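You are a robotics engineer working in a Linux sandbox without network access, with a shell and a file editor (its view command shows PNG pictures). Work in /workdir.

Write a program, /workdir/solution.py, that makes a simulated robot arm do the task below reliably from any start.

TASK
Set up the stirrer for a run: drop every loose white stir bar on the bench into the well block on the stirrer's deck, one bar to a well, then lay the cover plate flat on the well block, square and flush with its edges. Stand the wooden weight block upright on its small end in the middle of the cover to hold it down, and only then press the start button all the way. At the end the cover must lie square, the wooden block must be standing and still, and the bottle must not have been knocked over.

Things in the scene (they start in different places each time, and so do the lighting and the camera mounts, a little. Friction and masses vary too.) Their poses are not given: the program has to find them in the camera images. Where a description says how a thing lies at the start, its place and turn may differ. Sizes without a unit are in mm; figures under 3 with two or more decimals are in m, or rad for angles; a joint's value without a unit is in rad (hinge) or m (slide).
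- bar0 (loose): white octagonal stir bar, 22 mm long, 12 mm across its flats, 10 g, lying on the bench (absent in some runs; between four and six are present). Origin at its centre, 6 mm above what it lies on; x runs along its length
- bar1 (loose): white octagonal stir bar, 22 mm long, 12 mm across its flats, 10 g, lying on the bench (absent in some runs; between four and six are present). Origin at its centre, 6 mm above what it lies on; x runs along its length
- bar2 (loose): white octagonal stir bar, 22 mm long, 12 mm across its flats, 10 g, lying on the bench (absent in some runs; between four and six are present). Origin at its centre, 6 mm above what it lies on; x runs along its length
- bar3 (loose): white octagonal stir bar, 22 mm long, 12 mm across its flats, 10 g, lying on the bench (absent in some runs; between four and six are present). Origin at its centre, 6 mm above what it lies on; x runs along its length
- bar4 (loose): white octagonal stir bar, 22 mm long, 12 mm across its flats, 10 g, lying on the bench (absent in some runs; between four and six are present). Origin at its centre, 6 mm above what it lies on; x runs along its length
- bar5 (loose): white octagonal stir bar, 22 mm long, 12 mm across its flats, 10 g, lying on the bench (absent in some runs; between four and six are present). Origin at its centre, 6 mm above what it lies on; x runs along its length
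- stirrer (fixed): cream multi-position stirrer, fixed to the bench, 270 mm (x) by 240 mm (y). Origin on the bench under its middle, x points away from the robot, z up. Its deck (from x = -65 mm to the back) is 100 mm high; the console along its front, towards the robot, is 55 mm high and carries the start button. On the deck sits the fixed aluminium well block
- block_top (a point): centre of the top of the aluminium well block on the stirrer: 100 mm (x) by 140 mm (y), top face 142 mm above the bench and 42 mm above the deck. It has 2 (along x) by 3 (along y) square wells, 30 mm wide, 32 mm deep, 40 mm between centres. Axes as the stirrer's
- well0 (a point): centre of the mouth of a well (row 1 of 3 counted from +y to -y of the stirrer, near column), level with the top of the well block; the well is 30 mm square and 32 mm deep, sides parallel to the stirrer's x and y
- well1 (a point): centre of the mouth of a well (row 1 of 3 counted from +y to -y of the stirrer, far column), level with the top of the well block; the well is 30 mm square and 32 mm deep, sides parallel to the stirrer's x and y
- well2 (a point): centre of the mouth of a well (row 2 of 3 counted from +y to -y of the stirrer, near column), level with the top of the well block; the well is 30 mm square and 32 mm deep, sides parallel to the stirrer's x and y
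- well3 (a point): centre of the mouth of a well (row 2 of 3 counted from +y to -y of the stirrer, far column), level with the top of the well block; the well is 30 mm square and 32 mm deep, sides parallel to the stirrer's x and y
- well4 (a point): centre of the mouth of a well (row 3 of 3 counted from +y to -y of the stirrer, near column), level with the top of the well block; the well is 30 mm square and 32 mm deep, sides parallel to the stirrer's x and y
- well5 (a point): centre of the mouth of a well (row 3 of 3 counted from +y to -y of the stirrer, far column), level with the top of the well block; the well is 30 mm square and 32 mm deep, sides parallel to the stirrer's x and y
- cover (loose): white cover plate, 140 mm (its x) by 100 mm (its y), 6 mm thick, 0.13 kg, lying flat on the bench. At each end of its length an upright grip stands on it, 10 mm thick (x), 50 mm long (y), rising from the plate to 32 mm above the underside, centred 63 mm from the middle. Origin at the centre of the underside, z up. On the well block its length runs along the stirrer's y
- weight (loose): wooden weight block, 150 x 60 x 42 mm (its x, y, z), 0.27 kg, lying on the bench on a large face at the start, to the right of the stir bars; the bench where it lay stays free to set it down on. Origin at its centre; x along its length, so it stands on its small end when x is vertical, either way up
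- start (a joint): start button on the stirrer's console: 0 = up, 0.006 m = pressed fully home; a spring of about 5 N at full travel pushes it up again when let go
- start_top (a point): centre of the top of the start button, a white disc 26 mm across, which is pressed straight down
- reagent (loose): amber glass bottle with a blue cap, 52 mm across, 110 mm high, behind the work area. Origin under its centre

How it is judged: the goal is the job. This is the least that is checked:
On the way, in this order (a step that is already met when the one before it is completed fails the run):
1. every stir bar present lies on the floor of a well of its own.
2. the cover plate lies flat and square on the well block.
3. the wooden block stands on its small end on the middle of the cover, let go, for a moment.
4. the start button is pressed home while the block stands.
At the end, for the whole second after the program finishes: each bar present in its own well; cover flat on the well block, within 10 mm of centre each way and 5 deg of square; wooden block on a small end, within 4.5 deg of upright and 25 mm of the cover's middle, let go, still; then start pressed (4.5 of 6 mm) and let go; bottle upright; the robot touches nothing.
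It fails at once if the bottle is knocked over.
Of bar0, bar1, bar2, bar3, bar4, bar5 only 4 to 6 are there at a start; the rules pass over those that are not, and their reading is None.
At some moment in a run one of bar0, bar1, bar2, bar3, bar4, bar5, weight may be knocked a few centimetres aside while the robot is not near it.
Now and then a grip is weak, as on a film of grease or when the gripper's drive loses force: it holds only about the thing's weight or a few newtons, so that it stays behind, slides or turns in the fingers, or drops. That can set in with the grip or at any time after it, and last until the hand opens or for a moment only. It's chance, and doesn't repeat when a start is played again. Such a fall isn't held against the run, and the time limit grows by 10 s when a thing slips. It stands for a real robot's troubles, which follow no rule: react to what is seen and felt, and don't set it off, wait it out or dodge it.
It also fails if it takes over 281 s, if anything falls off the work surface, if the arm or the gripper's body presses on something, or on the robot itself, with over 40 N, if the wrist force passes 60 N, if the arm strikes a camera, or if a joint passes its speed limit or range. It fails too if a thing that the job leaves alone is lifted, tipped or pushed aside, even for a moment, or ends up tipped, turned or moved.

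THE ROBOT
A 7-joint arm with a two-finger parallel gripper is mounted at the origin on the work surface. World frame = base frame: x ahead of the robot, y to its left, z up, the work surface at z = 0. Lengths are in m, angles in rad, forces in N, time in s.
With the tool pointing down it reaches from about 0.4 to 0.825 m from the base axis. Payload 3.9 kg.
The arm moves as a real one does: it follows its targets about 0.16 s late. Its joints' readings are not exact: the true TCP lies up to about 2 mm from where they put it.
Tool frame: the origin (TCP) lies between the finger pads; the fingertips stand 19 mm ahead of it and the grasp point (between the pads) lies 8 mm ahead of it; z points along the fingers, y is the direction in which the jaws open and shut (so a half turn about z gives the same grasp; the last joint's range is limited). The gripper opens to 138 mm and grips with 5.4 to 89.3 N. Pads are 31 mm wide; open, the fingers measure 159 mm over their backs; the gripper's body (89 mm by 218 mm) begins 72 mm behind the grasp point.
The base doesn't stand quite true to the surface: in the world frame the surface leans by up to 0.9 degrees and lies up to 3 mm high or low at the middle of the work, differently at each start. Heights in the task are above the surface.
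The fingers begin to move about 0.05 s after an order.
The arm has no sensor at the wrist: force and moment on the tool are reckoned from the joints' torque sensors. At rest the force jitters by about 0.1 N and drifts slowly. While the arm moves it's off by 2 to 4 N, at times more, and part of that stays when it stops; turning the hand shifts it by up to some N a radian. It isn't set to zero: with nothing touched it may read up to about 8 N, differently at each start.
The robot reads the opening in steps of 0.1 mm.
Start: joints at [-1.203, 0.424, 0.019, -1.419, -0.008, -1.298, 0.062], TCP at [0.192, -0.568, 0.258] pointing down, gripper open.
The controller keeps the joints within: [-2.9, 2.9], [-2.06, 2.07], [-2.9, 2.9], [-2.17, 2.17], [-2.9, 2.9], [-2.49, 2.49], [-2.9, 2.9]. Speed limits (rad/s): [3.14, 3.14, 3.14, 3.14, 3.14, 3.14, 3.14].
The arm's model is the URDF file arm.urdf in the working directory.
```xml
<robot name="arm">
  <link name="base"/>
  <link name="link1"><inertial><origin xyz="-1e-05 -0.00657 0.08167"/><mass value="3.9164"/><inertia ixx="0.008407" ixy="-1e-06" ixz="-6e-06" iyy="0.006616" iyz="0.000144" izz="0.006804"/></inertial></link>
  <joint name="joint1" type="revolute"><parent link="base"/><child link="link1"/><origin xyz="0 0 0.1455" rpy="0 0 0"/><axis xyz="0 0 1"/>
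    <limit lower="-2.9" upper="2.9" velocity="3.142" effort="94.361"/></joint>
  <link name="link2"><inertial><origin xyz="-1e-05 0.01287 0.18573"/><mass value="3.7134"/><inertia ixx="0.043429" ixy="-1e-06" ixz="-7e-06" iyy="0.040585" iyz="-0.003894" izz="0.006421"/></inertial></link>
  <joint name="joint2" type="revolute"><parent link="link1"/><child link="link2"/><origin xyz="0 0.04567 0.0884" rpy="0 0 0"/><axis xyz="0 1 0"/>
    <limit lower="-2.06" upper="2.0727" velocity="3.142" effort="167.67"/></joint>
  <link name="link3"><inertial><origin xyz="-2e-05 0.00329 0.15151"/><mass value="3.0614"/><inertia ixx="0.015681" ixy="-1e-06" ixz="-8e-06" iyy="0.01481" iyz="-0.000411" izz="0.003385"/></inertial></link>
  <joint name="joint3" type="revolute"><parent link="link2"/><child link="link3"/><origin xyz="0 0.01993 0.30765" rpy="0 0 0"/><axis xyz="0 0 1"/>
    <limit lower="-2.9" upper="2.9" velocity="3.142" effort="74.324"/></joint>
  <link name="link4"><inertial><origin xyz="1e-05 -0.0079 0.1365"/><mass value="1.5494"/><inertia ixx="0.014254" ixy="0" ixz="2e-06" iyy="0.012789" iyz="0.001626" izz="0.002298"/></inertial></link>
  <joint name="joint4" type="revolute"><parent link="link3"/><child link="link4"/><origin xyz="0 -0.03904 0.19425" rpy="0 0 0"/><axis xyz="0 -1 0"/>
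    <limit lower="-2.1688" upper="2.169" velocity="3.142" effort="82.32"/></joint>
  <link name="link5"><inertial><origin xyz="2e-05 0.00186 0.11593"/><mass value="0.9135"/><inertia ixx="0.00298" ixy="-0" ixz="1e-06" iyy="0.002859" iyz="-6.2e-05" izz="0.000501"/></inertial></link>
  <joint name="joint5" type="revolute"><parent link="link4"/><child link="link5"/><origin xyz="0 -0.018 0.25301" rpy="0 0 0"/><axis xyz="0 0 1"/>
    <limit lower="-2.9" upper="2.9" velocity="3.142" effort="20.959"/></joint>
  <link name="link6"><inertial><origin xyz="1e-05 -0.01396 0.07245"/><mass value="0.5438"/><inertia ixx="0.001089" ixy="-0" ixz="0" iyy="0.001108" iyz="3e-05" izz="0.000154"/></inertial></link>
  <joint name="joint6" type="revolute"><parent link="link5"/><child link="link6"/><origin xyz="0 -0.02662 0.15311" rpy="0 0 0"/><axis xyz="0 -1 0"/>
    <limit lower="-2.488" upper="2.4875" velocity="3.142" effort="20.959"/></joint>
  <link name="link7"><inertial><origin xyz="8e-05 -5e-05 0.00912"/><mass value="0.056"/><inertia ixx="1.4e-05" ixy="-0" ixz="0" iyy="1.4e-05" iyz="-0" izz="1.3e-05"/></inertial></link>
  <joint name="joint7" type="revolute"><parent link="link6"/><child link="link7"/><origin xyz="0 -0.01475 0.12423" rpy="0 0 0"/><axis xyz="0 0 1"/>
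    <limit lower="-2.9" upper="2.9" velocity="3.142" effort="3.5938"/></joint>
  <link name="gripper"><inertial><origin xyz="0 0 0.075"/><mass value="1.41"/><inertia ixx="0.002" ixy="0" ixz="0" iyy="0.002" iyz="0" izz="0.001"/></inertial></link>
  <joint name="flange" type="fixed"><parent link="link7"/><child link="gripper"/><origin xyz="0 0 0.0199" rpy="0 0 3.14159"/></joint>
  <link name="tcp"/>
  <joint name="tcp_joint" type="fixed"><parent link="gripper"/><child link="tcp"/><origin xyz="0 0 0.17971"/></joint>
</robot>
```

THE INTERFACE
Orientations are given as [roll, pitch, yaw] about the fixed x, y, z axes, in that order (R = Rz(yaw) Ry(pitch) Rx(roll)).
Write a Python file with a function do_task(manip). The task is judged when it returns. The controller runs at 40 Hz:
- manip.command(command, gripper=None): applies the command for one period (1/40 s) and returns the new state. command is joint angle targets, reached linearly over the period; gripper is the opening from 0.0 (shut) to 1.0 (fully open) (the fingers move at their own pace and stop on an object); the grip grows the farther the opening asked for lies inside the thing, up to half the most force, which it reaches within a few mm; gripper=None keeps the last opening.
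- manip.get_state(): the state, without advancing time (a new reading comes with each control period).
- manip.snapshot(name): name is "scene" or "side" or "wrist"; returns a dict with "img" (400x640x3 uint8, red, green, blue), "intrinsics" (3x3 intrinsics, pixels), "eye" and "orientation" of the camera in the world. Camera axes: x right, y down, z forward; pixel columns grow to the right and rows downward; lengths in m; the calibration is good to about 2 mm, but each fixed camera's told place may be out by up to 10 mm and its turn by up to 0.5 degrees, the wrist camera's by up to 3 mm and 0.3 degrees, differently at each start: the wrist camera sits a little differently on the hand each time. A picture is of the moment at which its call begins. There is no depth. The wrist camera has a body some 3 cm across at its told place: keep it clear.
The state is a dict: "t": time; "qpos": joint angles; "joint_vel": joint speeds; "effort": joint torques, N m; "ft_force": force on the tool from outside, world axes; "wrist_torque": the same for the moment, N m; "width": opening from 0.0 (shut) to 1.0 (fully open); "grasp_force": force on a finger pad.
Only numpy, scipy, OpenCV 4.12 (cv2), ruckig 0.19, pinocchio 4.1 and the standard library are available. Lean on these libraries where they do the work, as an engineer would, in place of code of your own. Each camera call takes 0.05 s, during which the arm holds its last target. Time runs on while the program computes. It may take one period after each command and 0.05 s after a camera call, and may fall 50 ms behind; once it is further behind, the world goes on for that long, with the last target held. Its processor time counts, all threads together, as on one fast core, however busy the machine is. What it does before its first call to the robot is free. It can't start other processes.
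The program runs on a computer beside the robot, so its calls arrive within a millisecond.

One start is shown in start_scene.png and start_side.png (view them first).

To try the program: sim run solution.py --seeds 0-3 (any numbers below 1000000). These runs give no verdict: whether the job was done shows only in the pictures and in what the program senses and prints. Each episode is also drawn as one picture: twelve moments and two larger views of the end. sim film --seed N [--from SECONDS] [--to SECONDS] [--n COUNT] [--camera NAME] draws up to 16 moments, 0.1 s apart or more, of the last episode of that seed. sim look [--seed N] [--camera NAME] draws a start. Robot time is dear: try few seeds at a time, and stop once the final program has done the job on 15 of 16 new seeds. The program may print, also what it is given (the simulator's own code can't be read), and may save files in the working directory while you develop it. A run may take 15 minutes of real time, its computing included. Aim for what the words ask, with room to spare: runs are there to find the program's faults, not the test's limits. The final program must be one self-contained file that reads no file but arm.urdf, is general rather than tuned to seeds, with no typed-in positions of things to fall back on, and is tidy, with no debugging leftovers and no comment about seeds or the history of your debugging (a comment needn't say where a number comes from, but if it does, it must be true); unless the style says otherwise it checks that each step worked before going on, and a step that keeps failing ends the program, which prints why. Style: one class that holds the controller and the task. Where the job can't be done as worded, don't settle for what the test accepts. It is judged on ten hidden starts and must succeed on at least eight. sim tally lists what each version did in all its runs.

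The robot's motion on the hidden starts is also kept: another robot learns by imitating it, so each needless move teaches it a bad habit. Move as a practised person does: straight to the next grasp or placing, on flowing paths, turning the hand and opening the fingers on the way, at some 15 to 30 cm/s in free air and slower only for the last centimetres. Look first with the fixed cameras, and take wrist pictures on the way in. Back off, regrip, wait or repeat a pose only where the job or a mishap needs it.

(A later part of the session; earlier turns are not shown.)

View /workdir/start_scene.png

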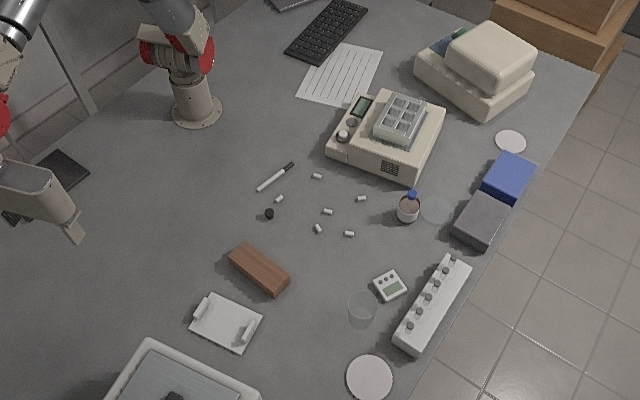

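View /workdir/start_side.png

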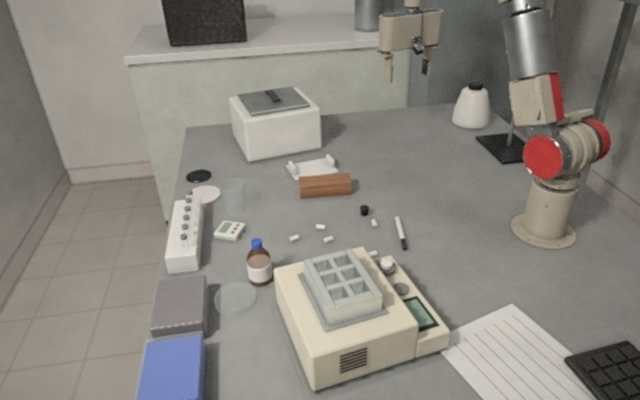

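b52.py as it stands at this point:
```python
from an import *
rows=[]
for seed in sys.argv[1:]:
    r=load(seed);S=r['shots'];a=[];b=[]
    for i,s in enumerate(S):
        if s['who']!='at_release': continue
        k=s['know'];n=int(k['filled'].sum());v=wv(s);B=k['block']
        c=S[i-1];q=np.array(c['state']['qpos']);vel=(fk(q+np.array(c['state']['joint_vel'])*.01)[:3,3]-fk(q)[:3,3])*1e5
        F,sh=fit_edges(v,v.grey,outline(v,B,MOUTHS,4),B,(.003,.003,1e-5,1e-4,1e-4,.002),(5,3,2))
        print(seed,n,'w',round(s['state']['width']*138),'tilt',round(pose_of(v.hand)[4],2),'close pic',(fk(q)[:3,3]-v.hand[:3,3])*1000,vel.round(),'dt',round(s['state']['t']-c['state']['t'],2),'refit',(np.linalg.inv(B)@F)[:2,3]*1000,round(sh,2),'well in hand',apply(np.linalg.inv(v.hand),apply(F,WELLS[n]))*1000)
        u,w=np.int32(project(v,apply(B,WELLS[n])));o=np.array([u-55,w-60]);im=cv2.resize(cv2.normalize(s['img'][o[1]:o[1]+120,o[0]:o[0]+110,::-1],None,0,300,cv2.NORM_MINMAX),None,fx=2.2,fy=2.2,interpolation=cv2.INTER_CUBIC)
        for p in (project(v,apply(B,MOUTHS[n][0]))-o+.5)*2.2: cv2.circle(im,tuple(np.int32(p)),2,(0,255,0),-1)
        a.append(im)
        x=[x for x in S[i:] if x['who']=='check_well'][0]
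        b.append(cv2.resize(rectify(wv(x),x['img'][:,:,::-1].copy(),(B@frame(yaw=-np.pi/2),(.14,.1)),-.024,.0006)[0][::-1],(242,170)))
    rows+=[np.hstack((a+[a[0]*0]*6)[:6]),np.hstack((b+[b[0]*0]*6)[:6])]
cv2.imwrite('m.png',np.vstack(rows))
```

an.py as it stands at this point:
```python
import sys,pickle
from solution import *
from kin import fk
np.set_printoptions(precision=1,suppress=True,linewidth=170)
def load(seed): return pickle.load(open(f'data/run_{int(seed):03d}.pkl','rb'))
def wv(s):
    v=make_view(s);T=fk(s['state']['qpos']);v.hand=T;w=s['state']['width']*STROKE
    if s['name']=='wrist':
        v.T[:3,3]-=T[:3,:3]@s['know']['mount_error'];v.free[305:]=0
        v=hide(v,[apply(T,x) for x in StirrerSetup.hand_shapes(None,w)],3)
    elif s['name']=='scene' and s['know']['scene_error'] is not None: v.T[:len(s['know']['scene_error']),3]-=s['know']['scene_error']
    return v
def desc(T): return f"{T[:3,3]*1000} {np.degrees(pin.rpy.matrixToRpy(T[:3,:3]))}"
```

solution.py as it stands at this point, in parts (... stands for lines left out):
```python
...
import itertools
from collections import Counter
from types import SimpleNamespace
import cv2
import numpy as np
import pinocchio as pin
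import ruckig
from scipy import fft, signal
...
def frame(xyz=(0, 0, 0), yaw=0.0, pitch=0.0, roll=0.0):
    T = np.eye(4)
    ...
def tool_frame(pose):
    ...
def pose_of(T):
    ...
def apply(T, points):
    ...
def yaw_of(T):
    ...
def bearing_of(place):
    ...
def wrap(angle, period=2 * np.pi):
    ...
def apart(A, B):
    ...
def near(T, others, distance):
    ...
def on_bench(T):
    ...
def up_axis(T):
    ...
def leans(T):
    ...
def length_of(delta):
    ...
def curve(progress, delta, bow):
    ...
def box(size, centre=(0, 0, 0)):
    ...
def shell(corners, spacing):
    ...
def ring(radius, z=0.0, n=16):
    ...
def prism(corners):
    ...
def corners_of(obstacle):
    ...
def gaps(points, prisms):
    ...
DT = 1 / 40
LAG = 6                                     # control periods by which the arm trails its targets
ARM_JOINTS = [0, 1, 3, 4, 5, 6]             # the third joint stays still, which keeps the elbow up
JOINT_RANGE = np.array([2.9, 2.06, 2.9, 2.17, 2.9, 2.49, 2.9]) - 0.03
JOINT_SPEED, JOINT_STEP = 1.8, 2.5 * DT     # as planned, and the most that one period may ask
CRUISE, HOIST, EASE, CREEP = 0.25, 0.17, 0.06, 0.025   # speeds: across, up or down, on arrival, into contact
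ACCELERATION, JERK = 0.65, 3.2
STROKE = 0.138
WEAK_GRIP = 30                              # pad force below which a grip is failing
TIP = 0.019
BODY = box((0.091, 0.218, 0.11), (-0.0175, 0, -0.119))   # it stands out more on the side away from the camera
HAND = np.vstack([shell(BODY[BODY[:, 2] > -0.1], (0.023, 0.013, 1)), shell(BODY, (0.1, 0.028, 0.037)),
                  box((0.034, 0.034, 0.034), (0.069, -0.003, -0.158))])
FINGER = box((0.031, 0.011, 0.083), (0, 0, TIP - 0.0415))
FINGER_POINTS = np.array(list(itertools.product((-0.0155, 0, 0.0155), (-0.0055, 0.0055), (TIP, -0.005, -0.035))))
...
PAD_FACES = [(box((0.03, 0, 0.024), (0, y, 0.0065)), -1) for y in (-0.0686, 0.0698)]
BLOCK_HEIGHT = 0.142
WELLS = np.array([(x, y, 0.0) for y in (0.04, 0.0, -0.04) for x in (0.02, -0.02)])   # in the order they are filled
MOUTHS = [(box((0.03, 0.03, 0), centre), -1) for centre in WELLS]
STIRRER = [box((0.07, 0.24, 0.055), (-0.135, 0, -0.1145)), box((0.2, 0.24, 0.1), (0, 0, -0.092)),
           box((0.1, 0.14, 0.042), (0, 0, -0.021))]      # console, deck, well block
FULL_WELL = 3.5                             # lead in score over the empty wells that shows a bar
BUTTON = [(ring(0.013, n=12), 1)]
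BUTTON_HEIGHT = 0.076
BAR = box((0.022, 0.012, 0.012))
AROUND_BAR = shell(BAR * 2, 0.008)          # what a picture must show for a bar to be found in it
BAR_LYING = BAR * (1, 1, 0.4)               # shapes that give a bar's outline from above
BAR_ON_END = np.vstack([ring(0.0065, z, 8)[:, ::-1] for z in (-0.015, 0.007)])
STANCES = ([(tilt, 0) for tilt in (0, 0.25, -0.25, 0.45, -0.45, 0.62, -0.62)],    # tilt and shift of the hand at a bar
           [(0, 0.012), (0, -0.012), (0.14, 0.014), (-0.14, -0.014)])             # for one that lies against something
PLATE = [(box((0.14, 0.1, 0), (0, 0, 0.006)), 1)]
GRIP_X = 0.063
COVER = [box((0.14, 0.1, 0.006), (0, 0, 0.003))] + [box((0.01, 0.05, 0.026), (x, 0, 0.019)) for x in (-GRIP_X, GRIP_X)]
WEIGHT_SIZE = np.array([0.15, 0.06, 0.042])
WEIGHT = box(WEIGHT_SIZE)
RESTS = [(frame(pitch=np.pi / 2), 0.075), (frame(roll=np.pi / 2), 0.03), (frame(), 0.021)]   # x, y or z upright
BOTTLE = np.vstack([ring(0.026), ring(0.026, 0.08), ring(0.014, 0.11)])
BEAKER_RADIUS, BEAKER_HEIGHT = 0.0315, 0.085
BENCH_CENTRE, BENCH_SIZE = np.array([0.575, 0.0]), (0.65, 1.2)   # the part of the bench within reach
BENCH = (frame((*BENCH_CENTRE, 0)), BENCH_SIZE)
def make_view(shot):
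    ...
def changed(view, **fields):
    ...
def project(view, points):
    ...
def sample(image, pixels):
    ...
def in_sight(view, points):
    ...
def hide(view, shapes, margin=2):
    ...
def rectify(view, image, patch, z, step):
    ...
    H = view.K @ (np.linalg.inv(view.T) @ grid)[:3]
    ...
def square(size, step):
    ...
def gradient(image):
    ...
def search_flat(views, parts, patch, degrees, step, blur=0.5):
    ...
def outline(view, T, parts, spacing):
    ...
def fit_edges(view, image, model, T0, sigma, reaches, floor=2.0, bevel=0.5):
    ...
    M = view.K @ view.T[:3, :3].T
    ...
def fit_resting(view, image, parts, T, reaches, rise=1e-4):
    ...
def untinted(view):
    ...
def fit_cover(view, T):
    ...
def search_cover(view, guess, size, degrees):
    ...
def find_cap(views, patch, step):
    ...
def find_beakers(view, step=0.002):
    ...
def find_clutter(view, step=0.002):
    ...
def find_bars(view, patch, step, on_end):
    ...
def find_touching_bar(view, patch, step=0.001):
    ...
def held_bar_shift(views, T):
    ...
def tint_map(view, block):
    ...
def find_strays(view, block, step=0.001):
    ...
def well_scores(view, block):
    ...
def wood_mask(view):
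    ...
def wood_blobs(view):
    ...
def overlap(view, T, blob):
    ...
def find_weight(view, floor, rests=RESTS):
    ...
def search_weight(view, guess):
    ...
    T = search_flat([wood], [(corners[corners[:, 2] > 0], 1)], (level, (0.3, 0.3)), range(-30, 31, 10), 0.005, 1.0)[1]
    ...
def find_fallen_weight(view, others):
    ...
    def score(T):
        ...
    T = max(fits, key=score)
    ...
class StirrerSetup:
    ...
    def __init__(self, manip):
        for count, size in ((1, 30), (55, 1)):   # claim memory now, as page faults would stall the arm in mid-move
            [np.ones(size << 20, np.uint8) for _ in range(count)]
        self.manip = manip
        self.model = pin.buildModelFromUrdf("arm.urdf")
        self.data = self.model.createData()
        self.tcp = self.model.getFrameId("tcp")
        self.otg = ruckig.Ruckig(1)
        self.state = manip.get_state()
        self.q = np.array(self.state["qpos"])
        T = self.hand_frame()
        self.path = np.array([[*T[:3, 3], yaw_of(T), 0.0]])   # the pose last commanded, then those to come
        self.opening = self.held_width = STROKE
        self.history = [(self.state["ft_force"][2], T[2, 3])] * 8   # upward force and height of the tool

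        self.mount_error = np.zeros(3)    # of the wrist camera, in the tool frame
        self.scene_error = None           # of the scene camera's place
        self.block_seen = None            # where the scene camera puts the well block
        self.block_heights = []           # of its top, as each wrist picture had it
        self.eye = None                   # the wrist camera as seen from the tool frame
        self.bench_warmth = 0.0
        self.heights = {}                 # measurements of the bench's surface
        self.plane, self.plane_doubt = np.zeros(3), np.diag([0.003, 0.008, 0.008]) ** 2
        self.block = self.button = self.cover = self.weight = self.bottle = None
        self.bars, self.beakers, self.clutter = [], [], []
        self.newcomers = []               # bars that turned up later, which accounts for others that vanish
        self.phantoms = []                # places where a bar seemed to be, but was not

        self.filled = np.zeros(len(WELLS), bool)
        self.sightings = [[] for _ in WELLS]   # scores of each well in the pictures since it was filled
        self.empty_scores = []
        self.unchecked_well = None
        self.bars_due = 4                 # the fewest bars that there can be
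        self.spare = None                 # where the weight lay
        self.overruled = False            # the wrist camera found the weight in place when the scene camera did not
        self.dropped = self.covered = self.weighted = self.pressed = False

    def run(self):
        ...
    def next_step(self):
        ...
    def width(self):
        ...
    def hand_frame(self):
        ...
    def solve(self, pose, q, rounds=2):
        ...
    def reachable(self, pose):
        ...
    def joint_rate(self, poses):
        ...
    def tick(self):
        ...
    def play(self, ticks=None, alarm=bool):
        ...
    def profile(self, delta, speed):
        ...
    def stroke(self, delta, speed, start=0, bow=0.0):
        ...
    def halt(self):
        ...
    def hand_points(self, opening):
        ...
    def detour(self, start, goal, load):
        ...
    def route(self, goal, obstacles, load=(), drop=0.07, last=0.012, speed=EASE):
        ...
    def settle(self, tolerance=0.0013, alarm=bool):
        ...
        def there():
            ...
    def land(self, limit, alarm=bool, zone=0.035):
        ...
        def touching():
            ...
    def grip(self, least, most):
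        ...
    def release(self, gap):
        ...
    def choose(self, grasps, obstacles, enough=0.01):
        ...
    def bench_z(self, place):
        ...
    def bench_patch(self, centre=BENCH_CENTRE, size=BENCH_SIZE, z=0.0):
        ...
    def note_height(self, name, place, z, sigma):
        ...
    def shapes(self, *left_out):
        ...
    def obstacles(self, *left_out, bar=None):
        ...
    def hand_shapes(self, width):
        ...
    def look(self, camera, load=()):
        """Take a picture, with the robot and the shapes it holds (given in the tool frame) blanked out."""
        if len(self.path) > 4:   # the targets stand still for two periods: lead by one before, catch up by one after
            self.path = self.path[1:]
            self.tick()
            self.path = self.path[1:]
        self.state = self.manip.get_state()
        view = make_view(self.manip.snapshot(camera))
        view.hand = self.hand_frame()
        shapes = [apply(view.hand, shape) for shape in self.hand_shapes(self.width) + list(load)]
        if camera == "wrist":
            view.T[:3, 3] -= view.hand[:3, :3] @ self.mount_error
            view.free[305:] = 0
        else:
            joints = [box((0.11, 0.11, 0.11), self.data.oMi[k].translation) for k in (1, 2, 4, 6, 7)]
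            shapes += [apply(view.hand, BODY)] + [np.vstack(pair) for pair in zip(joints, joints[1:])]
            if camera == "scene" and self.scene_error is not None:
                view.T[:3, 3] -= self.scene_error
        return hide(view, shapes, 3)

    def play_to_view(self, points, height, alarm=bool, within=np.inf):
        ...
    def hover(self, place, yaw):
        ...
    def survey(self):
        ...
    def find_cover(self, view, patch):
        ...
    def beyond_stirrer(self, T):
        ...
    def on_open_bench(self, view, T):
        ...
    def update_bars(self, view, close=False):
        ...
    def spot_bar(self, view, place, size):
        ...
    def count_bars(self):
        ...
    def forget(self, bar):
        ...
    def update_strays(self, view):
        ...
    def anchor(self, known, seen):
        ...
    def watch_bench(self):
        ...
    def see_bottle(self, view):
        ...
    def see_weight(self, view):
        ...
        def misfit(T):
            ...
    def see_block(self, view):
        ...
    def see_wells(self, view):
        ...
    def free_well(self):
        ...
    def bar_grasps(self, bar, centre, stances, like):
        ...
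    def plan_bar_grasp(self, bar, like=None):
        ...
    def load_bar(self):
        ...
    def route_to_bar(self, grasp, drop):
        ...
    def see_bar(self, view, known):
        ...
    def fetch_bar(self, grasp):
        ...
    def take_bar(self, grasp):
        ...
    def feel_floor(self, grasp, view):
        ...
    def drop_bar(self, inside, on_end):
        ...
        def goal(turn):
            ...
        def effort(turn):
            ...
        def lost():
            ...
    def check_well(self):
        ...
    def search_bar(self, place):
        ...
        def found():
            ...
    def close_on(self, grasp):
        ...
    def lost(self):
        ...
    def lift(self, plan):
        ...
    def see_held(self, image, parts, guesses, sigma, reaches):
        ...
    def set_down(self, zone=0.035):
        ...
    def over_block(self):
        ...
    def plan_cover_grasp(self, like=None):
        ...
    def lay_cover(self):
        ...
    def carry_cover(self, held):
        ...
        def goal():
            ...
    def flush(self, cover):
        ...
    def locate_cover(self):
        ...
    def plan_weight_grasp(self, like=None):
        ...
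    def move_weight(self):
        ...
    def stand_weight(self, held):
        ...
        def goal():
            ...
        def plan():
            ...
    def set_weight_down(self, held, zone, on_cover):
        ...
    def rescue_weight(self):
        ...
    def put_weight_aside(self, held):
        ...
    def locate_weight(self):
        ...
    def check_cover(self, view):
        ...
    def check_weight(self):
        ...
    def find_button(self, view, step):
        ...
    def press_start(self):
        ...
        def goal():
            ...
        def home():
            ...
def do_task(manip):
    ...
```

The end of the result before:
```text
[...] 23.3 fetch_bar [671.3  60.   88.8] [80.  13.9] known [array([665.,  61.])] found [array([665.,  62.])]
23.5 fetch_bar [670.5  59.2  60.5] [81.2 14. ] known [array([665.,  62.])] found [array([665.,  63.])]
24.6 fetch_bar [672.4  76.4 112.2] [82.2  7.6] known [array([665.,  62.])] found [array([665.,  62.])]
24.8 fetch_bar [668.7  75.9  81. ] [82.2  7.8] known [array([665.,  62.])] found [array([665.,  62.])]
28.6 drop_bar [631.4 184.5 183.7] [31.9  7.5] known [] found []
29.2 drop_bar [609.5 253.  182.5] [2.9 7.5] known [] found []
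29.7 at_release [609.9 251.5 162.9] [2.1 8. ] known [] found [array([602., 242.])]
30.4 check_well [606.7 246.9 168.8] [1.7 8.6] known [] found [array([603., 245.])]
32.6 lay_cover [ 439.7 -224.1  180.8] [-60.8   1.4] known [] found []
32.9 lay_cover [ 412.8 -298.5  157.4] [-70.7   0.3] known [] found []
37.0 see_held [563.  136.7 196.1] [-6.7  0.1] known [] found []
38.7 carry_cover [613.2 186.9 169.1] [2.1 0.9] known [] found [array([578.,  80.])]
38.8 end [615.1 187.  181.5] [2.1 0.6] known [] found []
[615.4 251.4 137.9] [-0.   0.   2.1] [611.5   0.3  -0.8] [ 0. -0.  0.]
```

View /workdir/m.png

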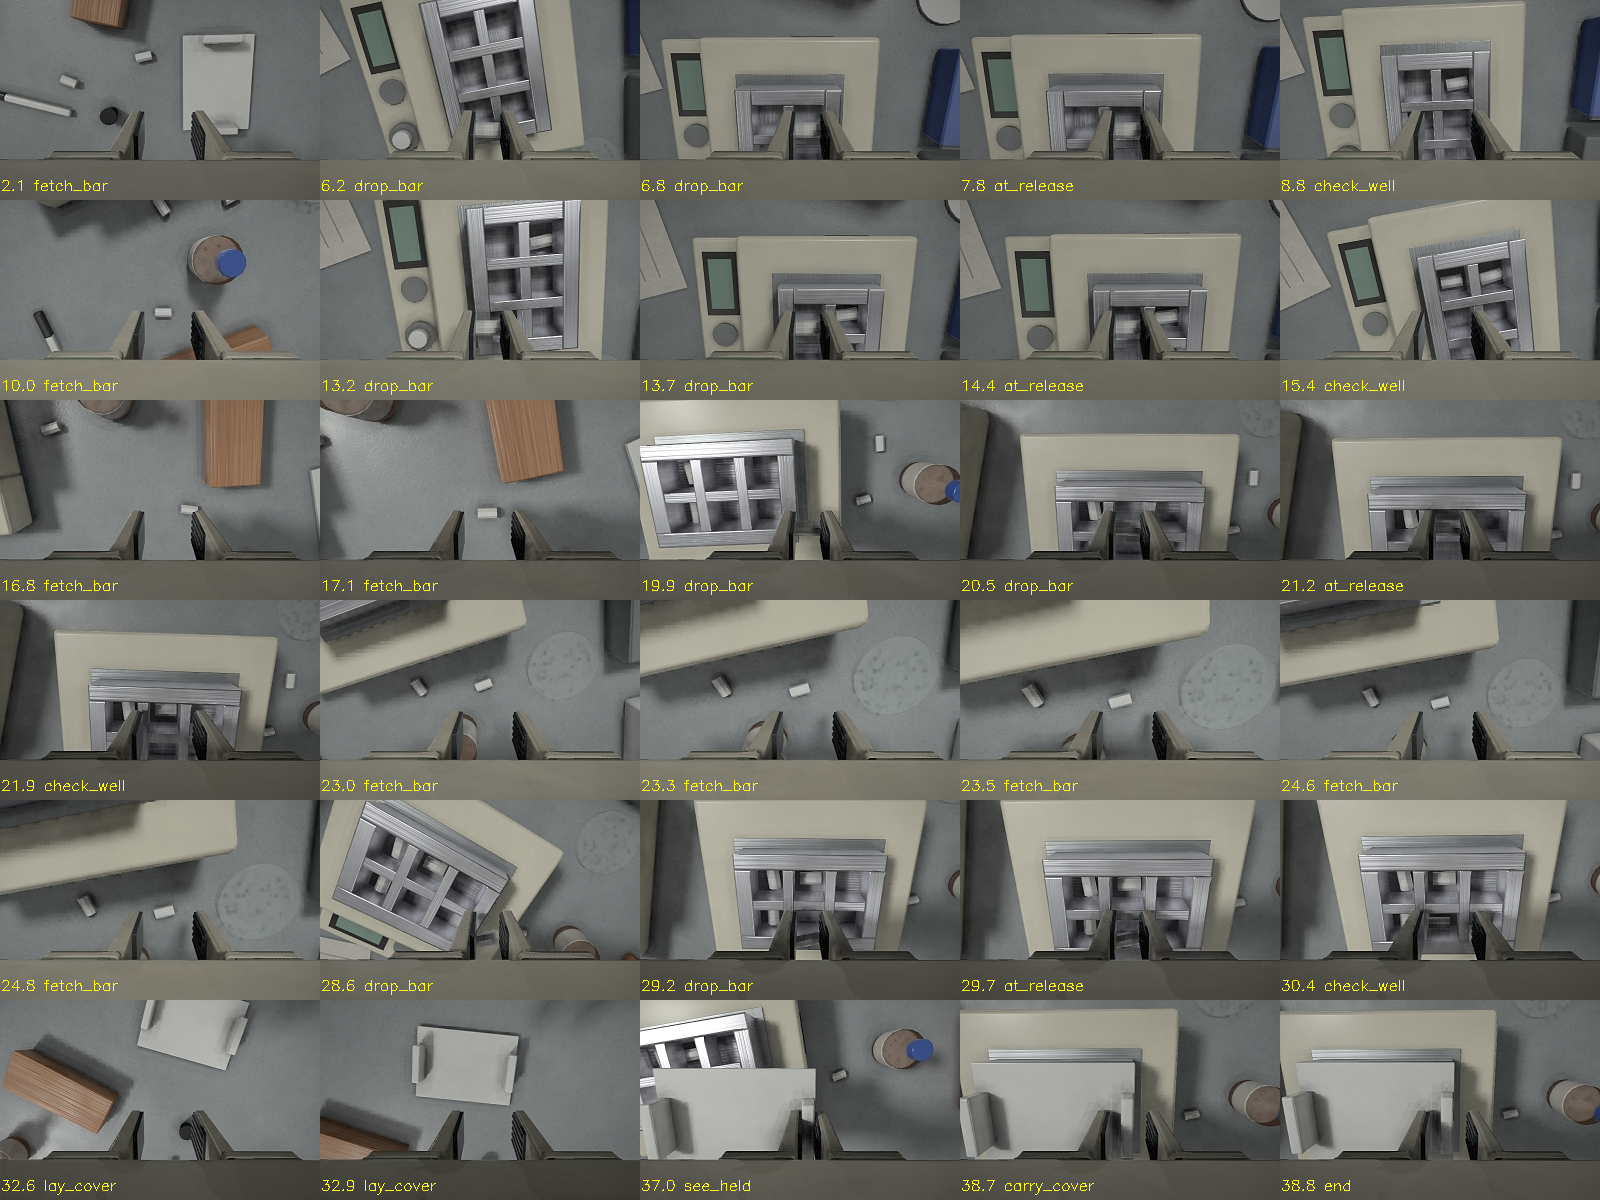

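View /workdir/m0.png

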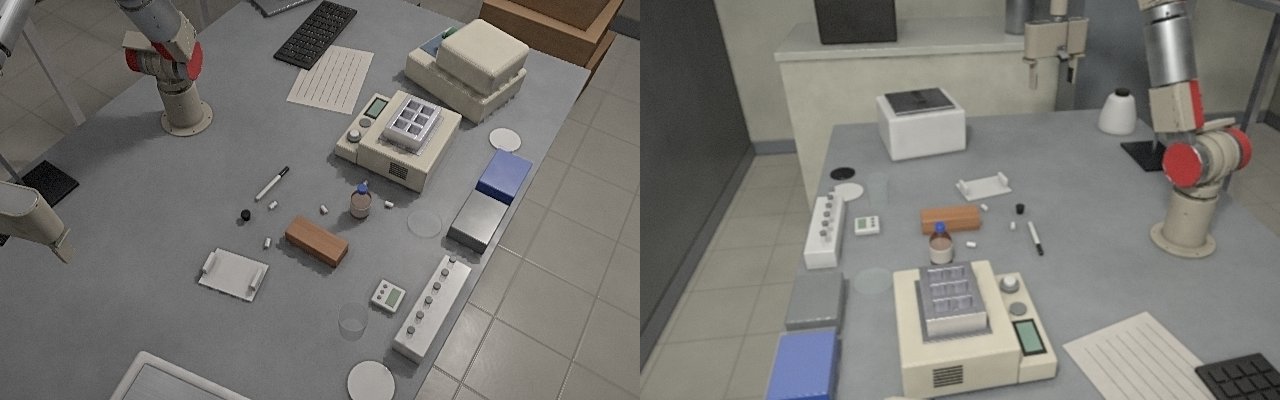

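```bash
cd /workdir && export OPENBLAS_NUM_THREADS=1; python b52.py 218 216; cp m.png m0.png; python - <<'E'
from an import *
r=load(218);ims=[];P=np.array([.578,.080,0])
for s in r['shots']:
    if s['name']!='wrist' or s['who']=='survey': continue
    k=s['know'];v=hide(wv(s),[apply(k['block'],p) for p in STIRRER]+[apply(k['bottle'],BOTTLE)],1)
    if in_sight(v,P+BAR)<1: continue
    patch=(frame(P+(0.01,-.01,-.002)),(.12,.12));T=find_touching_bar(v,patch)
    print(round(s['state']['t'],1),s['who'],None if T is None else desc(T))
    ims.append(cv2.resize(rectify(v,s['img'][:,:,::-1].copy(),(frame(P),(.06,.06)),.007,.0005)[0],(200,200)))
cv2.imwrite('m.png',np.vstack([np.hstack(ims[:6]),np.hstack((ims[6:]+ims)[:6])]))
r=load(216)
for s in r['shots']:
    if 20<s['state']['t']<27: p=pose_of(fk(s['state']['qpos']));print(round(s['state']['t'],1),s['name'],s['who'],p[:3]*1000,np.degrees(p[3:]),[b[:2,3]*1000 for b in s['know']['bars']],'B',s['know']['bottle'][:2,3]*1000)
cv2.imwrite('m1.png',np.hstack([s['img'][:,:,::-1] for s in r['shots'] if s['name']=='wrist' and 22.5<s['state']['t']<24.5][-3:]))
E
```

View /workdir/m.png

View /workdir/m0.png

View /workdir/m1.png

```text
218 0 w 21 tilt 0.0 close pic [-3.1  2.2 13.8] [  9.   6. -35.] dt 0.97 refit [ 0.1 -0. ] 0.55 well in hand [ 1.7 -0.7 22.2]
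218 1 w 21 tilt -0.0 close pic [-2.7  1.3 13. ] [ -0.  15. -34.] dt 0.75 refit [-0.1  0. ] 0.47 well in hand [ 2.1 -0.6 22.4]
218 2 w 21 tilt -0.0 close pic [-4.5  2.4 12.1] [ 21.   3. -27.] dt 0.7 refit [0.2 0.1] 0.64 well in hand [-0.8 -0.5 22.8]
218 3 w 20 tilt 0.14 close pic [-0.4  1.6 19.7] [ 15.  25. -28.] dt 0.5 refit [-0.1  0.1] 0.78 well in hand [-10.9   0.1  26.7]
216 0 w 22 tilt -0.0 close pic [-2.6  2.8 14.7] [ 12.  -8. -39.] dt 0.88 refit [-0.1  0. ] 0.74 well in hand [-0.3 -1.1 22.2]
216 1 w 21 tilt 0.0 close pic [-2.8  0.5 13.1] [ 10.   7. -32.] dt 0.77 refit [-0.2  0.1] 0.49 well in hand [ 1.1 -0.7 22.5]
216 2 w 21 tilt 0.25 close pic [-4.3 -2.9 12.7] [ 24.  19. -27.] dt 0.77 refit [-0.2  0. ] 0.77 well in hand [ 5.5  0.5 25.5]
216 3 w 11 tilt -0.0 close pic [-1.5  2.5 16.5] [ -4.  -6. -36.] dt 0.8 refit [ 0.1 -0. ] 0.89 well in hand [-11.3  -0.4  22.2]
216 4 w 21 tilt -0.0 close pic [-3.   1.7 14. ] [  7.  18. -34.] dt 0.88 refit [-0.  -0.2] 0.8 well in hand [-0.7 -0.8 22.3]
216 5 w 21 tilt -0.0 close pic [-5.4  5.5 12.1] [ 18.  12. -24.] dt 0.98 refit [ 0. -0.] 0.85 well in hand [-2.1 -4.1 22.2]
16.8 fetch_bar [578.5  80.    4. ] [ -0.   -0.  104.2]
19.9 drop_bar [577.   78.9   4. ] [  0.   -0.  102.6]
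23.0 fetch_bar [579.7  79.3   4. ] [  0.    0.  103.7]
23.3 fetch_bar [579.7  79.4   4. ] [  0.    0.  103.6]
23.5 fetch_bar [579.2  80.9   4. ] [ -0.    0.  103.7]
24.6 fetch_bar [578.5  79.4   4. ] [ -0.   -0.  103.3]
24.8 fetch_bar [579.4  79.5   4. ] [  0.    0.  103.4]
37.0 see_held [577.7  79.3   4. ] [  0.   -0.  103.1]
38.7 carry_cover [577.6  79.1   4. ] [  0.    0.  103.7]
38.8 end [576.7  78.8   4. ] [  0.   -0.  104.3]
20.0 wrist drop_bar [576.4 212.2 181.7] [ 6.8 14.3] [array([432.6, -62.3]), array([635.8,  29.8]), array([546.9,  11.3])] B [674. -21.]
20.5 wrist drop_bar [628.9 256.  179.2] [ 1.8 14.3] [array([432.6, -62.3]), array([635.8,  29.8]), array([546.9,  11.3])] B [674. -21.]
21.3 wrist at_release [633.2 258.9 166.4] [ 1.7 14.2] [array([432.6, -62.3]), array([635.8,  29.8]), array([546.9,  11.3])] B [674. -21.]
21.5 scene watch_bench [632.6 258.7 166. ] [ 1.7 14.3] [array([432.6, -62.3]), array([635.8,  29.8]), array([546.9,  11.3])] B [674. -21.]
21.9 wrist check_well [629.5 257.5 167.7] [ 1.7 14.9] [array([432.6, -62.3]), array([546.9,  11.3]), array([635.8,  29.8])] B [674. -21.]
23.2 wrist fetch_bar [636.9  38.3 135.9] [-69.9   0.6] [array([432.6, -62.3]), array([546.9,  11.3]), array([635.8,  29.8])] B [674. -21.]
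24.2 wrist search_bar [626.   59.6 156.3] [-72.   -0.1] [array([545.3,   8.4]), array([432.6, -62.3])] B [672.  -22.4]
24.2 scene watch_bench [625.7  62.9 157.9] [-71.8  -0. ] [array([545.3,   8.4]), array([432.6, -62.3])] B [672.  -22.4]
```

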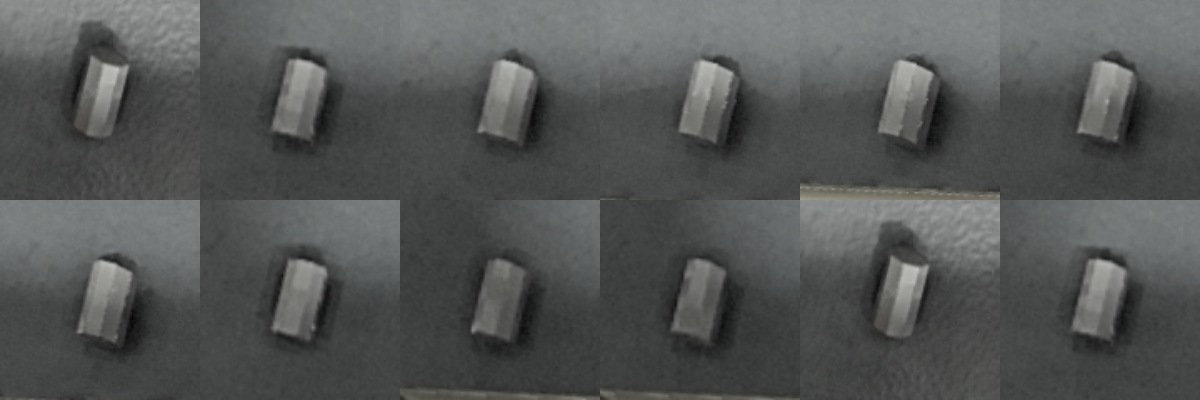

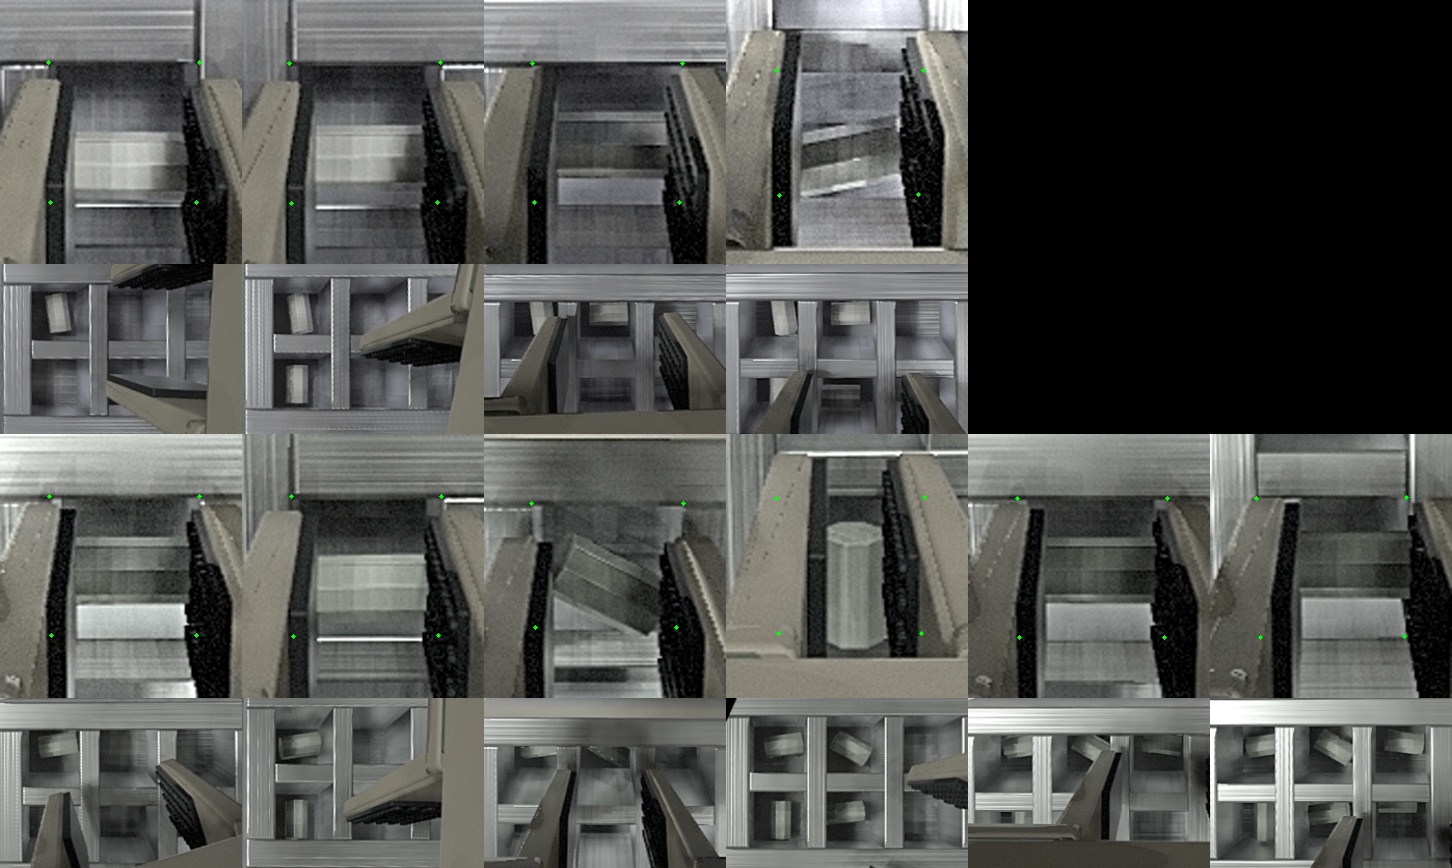

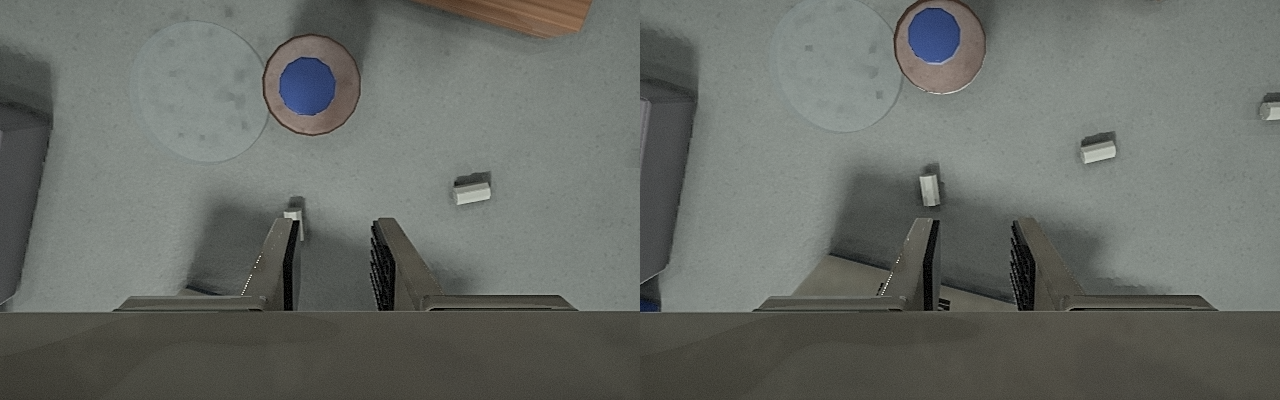

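```bash
cd /workdir && export OPENBLAS_NUM_THREADS=1; python - <<'E'
from an import *
r=load(216);t0=[s for s in r['shots'] if s['who']=='at_release'][-1]['state']['t'];print(t0)
c=r['cmd']
for q,g,st,p in c:
    if t0-1.3<st['t']<t0+.15: print(round(st['t'],2),(fk(st['qpos'])[:3,3]-p[:3])*1000,p[:3]*1000,np.array(st['ft_force']),round(st['grasp_force']),(np.array(st['qpos'])-q)*1000)
E
cat > b54.py <<'E'
from an import *
import solution as S,time,inspect
data=[]
for seed in list(range(111,125))+[200,206,212,215,216,218]:
    try: r=load(seed)
    except Exception: continue
    for s in r['shots'][3:]:
        k=s['know']
        if s['who'] not in('fetch_bar','check_well','lay_cover','watch_bench','search_bar') or k['scene_error'] is None or k['cover'][2,3]>.1: continue
        v=wv(s);close=s['name']=='wrist'
        me=SimpleNamespace(block=k['block'],bottle=k['bottle'],cover=k['cover'],weight=k['weight'],dropped=False,bench_warmth=np.median(rectify(make_view(r['shots'][0]),make_view(r['shots'][0]).warm,BENCH,0,.01)[0]))
        me.beyond_stirrer=lambda T,me=me:StirrerSetup.beyond_stirrer(me,T)
        if not close: v=hide(v,[apply(v.hand,BODY*1.3),apply(v.hand,box((.05,.16,.12),(0,0,-.04))),apply(v.hand,box((.15,.15,.5),(0,0,-.4)))])
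        v=hide(v,StirrerSetup.shapes(me),5 if close else 1)
        below=v.T[:2,3]+v.T[2,3]*v.T[:2,2];patch=(frame((*below,0)),(.5,.5)) if close else BENCH
        true=list(k['bars'])+([frame((.5785,.0795,0),1.8)] if seed==218 else [])
        vis=[b for b in true if in_sight(v,apply(b,AROUND_BAR))==1 and (not close or apart(b,patch[0])<.2)]
        data.append((seed,s,v,patch,close,true,vis,me))
def bench(name,f,show=False):
    hit=[0,0];tot=[0,0];fp=[];miss=[];t=time.process_time();tiles=[]
    for seed,s,v,patch,close,true,vis,me in data:
        seen=[T for T in f(v,patch,.00125 if close else .0015,False) if StirrerSetup.on_open_bench(me,v,T)]
        for b in vis:
            tot[close]+=1;ok=near(b,seen,.015);hit[close]+=ok
            if not ok: miss.append((seed,round(s['state']['t']),int(close)));tiles.append(('miss',seed,s,v,b))
        for T in seen:
            if not near(T,true,.022): fp.append((seed,round(s['state']['t']),int(close)));tiles.append(('FP',seed,s,v,T))
    print(name,'scene',hit[0],tot[0],'wrist',hit[1],tot[1],'fp',len(fp),'ms',round((time.process_time()-t)/len(data)*1000,1))
    if show:
        ims=[]
        for kind,seed,s,v,T in tiles[:60]:
            x=cv2.resize(rectify(v,s['img'][:,:,::-1].copy(),(frame(T[:3,3]),(.08,.08)),.003,.0008)[0],(130,130));cv2.putText(x,f"{kind} {seed} {s['state']['t']:.0f}{s['name'][0]}",(0,10),0,.4,(0,255,255));ims.append(x)
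        ims+=[ims[0]*0]*(-len(ims)%10);cv2.imwrite('m.png',np.vstack([np.hstack(ims[i:i+10]) for i in range(0,len(ims),10)]))
def variant(*reps):
    src=inspect.getsource(find_bars)
    for a,b in reps:
        assert a in src,a;src=src.replace(a,b)
    ns=dict(vars(S));exec(src,ns);return ns['find_bars']
if __name__=='__main__': bench('now',find_bars,True)
E
python b54.py
```

View /workdir/m.png

```text
44.6
43.33 [-14.3 -20.2  -0.8] [589.7 210.2 177.5] [ 1.1  7.2 -0.8] 45 [-21.9 -36.3  -0.3 -62.8   0.4  27.5  68.1]
43.35 [-13.5 -17.5  -0.8] [590.7 212.1 177.4] [ 1.1  8.6 -1.1] 45 [-18.3 -33.3  -0.2 -57.8   0.6  25.1  62.5]
43.38 [-12.6 -14.7  -0.8] [591.6 213.6 177.4] [ 1.7  7.7 -1.2] 45 [-14.5 -30.1  -0.2 -52.7   0.6  23.2  56.2]
43.4 [-11.7 -11.7  -0.8] [592.3 214.8 177.2] [ 1.8  6.6 -0.6] 45 [-10.5 -26.9  -0.2 -47.4   0.7  20.9  49.4]
43.42 [-11.   -8.7  -0.6] [592.8 215.7 176.9] [ 0.9  7.3 -0.2] 45 [ -6.4 -23.9  -0.2 -42.    0.7  18.2  42.6]
43.45 [-10.4  -5.6  -0.2] [593.2 216.3 176.4] [ 0.5  7.7 -0.4] 45 [ -2.5 -21.3   0.1 -36.4   0.8  15.1  36. ]
43.48 [-9.7 -2.8  0.5] [593.4 216.8 175.7] [ 0.5 10.5 -1. ] 45 [  0.3 -19.1   0.8 -30.7   1.7  11.9  29.5]
43.5 [-8.7 -1.2  1.3] [593.6 217.  174.9] [ 1.6  8.5 -1.4] 45 [  2.3 -17.    0.8 -25.    1.2   8.3  23.3]
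43.52 [-7.6 -0.2  2.2] [593.7 217.2 173.9] [1.4 7.9 0.1] 45 [  3.4 -15.1   0.5 -19.5   1.2   4.6  18.1]
43.55 [-6.4  0.3  3. ] [593.7 217.2 173. ] [1.  6.3 0.9] 45 [  3.9 -13.4   0.1 -14.5   0.7   1.2  13.8]
43.58 [-5.5  0.8  3.8] [593.7 217.2 172. ] [2.2 6.8 1. ] 45 [  4.1 -12.    0.2 -10.2   0.9  -1.7  10.3]
43.6 [-4.6  1.3  4.3] [593.7 217.2 171. ] [1.7 6.6 0.1] 45 [  4.3 -10.8   0.2  -6.7   0.9  -3.9   7.5]
43.62 [-4.   1.7  5.3] [593.7 217.2 169.4] [ 3.1  7.6 -0.3] 45 [  4.3 -10.3   0.2  -3.    1.   -7.2   5.4]
43.7 [-3.6  1.7  4.2] [593.7 217.2 168.2] [ 0.7  7.8 -2.4] 45 [ 4.2 -6.9  0.1 -0.1  1.  -9.6  1.7]
43.73 [-3.4  1.6  4. ] [593.7 217.3 167.6] [ 0.5  7.9 -1.9] 45 [  4.1  -6.    0.2   0.6   0.8 -10.2   0.7]
43.75 [-3.1  1.6  3.9] [593.6 217.3 166.9] [ 0.1  6.9 -1.7] 45 [  3.8  -5.3   0.2   1.6   0.6 -10.8  -0.5]
43.77 [-2.6  1.5  4.1] [593.5 217.4 166.2] [ 0.6  6.7 -1.7] 45 [  3.5  -5.    0.2   2.6   0.6 -10.9  -1.6]
43.8 [-2.   1.5  4.4] [593.5 217.4 165.4] [ 1.8  5.9 -0.8] 45 [  3.2  -4.7   0.2   3.8   0.5 -11.   -2.5]
43.83 [-1.4  1.6  4.7] [593.4 217.5 164.7] [ 0.8  6.2 -0.9] 45 [  2.9  -4.6   0.2   4.8   0.4 -10.8  -2.9]
43.85 [-0.9  1.6  4.9] [593.4 217.5 164. ] [1.2 7.1 0. ] 45 [  2.6  -4.5   0.2   5.7   0.3 -10.6  -2.9]
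43.88 [-0.4  1.6  5. ] [593.4 217.5 163.4] [1.  7.7 1. ] 45 [  2.4  -4.3   0.2   6.4   0.3 -10.3  -3. ]
43.9 [0.1 1.6 5. ] [593.4 217.5 162.9] [ 0.9  7.3 -0.5] 45 [ 2.1 -3.9  0.2  7.   0.3 -9.7 -3. ]
43.92 [0.6 1.6 4.9] [593.4 217.5 162.7] [ 1.6  7.7 -1.2] 45 [ 1.8 -3.5  0.2  7.3  0.2 -8.6 -3. ]
43.95 [1.1 1.6 4.6] [593.4 217.5 162.5] [ 1.7  7.6 -1.2] 45 [ 1.5 -3.   0.2  7.5  0.2 -7.3 -2.6]
43.98 [1.6 1.6 4.3] [593.4 217.5 162.5] [ 2.3  7.4 -0.5] 45 [ 1.2 -2.4  0.2  7.6  0.2 -6.  -2.2]
44.0 [2.  1.6 4. ] [593.4 217.5 162.4] [ 2.2  6.7 -1.2] 45 [ 0.9 -1.9  0.2  7.6  0.1 -4.7 -1.9]
44.02 [2.3 1.5 3.7] [593.4 217.5 162.4] [ 2.4  7.4 -0.6] 45 [ 0.6 -1.4  0.2  7.6  0.1 -3.7 -1.6]
44.05 [2.6 1.4 3.4] [593.4 217.5 162.4] [ 2.1  6.7 -1. ] 45 [ 0.3 -1.   0.2  7.6  0.1 -2.8 -1.4]
44.08 [2.8 1.3 3.2] [593.4 217.5 162.4] [ 1.9  6.7 -0.7] 45 [-0.  -0.8  0.2  7.5  0.1 -2.  -1.2]
44.1 [3.  1.1 2.9] [593.4 217.5 162.4] [ 2.1  7.2 -1.5] 45 [-0.3 -0.7  0.1  6.8 -0.  -0.6 -1. ]
44.12 [2.9 0.9 2.6] [593.4 217.5 162.4] [ 2.7  6.4 -1.4] 45 [-0.7 -0.5  0.2  6.3 -0.  -0.3 -0.9]
44.15 [2.7 0.6 2.2] [593.4 217.5 162.4] [ 2.2  7.7 -0. ] 45 [-1.  -0.4  0.2  5.5 -0.  -0.1 -0.8]
44.17 [2.4 0.2 1.9] [593.4 217.5 162.4] [ 2.2  7.9 -0.2] 45 [-1.3 -0.2  0.2  4.7  0.  -0.3 -0.7]
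44.2 [ 2.1 -0.1  1.6] [593.4 217.5 162.4] [ 2.2  6.9 -1.7] 45 [-1.6 -0.1  0.2  4.1  0.  -0.5 -0.6]
44.23 [ 1.8 -0.5  1.4] [593.4 217.5 162.4] [ 2.7  7.5 -1.4] 45 [-1.9 -0.1  0.2  3.6 -0.  -0.7 -0.6]
44.25 [ 1.6 -0.8  1.2] [593.4 217.5 162.4] [ 2.1  8.  -0. ] 45 [-2.3 -0.1  0.2  3.1 -0.  -0.9 -0.5]
44.27 [ 1.5 -1.1  1. ] [593.4 217.5 162.4] [ 1.4  7.2 -0.4] 45 [-2.6 -0.1  0.2  2.8 -0.  -1.  -0.4]
44.3 [ 1.4 -1.3  0.9] [593.4 217.5 162.4] [ 1.3  6.9 -1.2] 45 [-2.9 -0.1  0.2  2.4 -0.  -1.  -0.4]
44.33 [ 1.4 -1.6  0.8] [593.4 217.5 162.4] [ 0.2  6.5 -0.7] 45 [-3.3 -0.1  0.2  2.1 -0.  -0.8 -0.4]
44.35 [ 1.4 -1.8  0.7] [593.4 217.5 162.4] [ 0.6  5.9 -1. ] 45 [-3.6 -0.   0.2  1.8 -0.  -0.6 -0.3]
44.38 [ 1.4 -2.   0.6] [593.4 217.5 162.4] [ 1.   5.5 -0.4] 45 [-4.  -0.   0.2  1.6 -0.  -0.4 -0.3]
44.4 [ 1.5 -2.2  0.5] [593.4 217.5 162.4] [ 0.2  6.  -1. ] 45 [-4.3 -0.   0.2  1.4 -0.  -0.3 -0.3]
44.42 [ 1.5 -2.5  0.5] [593.4 217.5 162.4] [ 0.6  6.3 -0.9] 45 [-4.6 -0.   0.2  1.2 -0.  -0.3 -0.2]
44.45 [ 1.5 -2.7  0.4] [593.4 217.5 162.4] [ 1.   6.  -0.4] 45 [-5.  -0.   0.2  1.1 -0.  -0.3 -0.2]
44.48 [ 1.5 -2.9  0.4] [593.4 217.5 162.4] [ 1.3  6.5 -0.8] 45 [-5.3 -0.   0.2  0.9 -0.  -0.2 -0.2]
44.5 [ 1.5 -3.2  0.3] [593.4 217.5 162.4] [ 1.4  7.6 -1.6] 45 [-5.7 -0.   0.2  0.8 -0.  -0.2 -0.2]
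44.52 [ 1.5 -3.4  0.3] [593.4 217.5 162.4] [ 0.9  7.5 -1.1] 45 [-6.  -0.   0.2  0.7 -0.  -0.2 -0.1]
44.55 [ 1.6 -3.6  0.2] [593.4 217.5 162.4] [ 0.2  7.2 -0.5] 45 [-6.4 -0.   0.2  0.6 -0.  -0.2 -0.1]
44.58 [ 1.6 -3.8  0.2] [593.4 217.5 162.4] [ 0.7  7.6 -0.9] 45 [-6.7 -0.   0.2  0.5 -0.  -0.1 -0.1]
44.6 [ 1.7 -4.   0.2] [593.4 217.5 162.4] [-0.2  7.5 -0.6] 45 [-6.9 -0.   0.   0.5 -0.  -0.1 -0.1]
44.67 [ 1.3 -3.3  0.2] [593.4 217.5 162.4] [-0.3  6.8 -1.3] 45 [-5.6 -0.1  0.1  0.3 -0.5 -0.1 -0.1]
44.7 [ 1.1 -2.7  0.1] [593.4 217.5 162.4] [-0.4  6.1 -0.3] 45 [-4.7 -0.   0.2  0.3 -0.3 -0.1 -0.1]
44.73 [ 0.9 -2.2  0.1] [593.4 217.5 162.4] [-0.1  6.6 -0.5] 0 [-3.8 -0.   0.2  0.3 -0.4 -0.1 -0.1]
now scene 145 148 wrist 106 112 fp 14 ms 14.2
```

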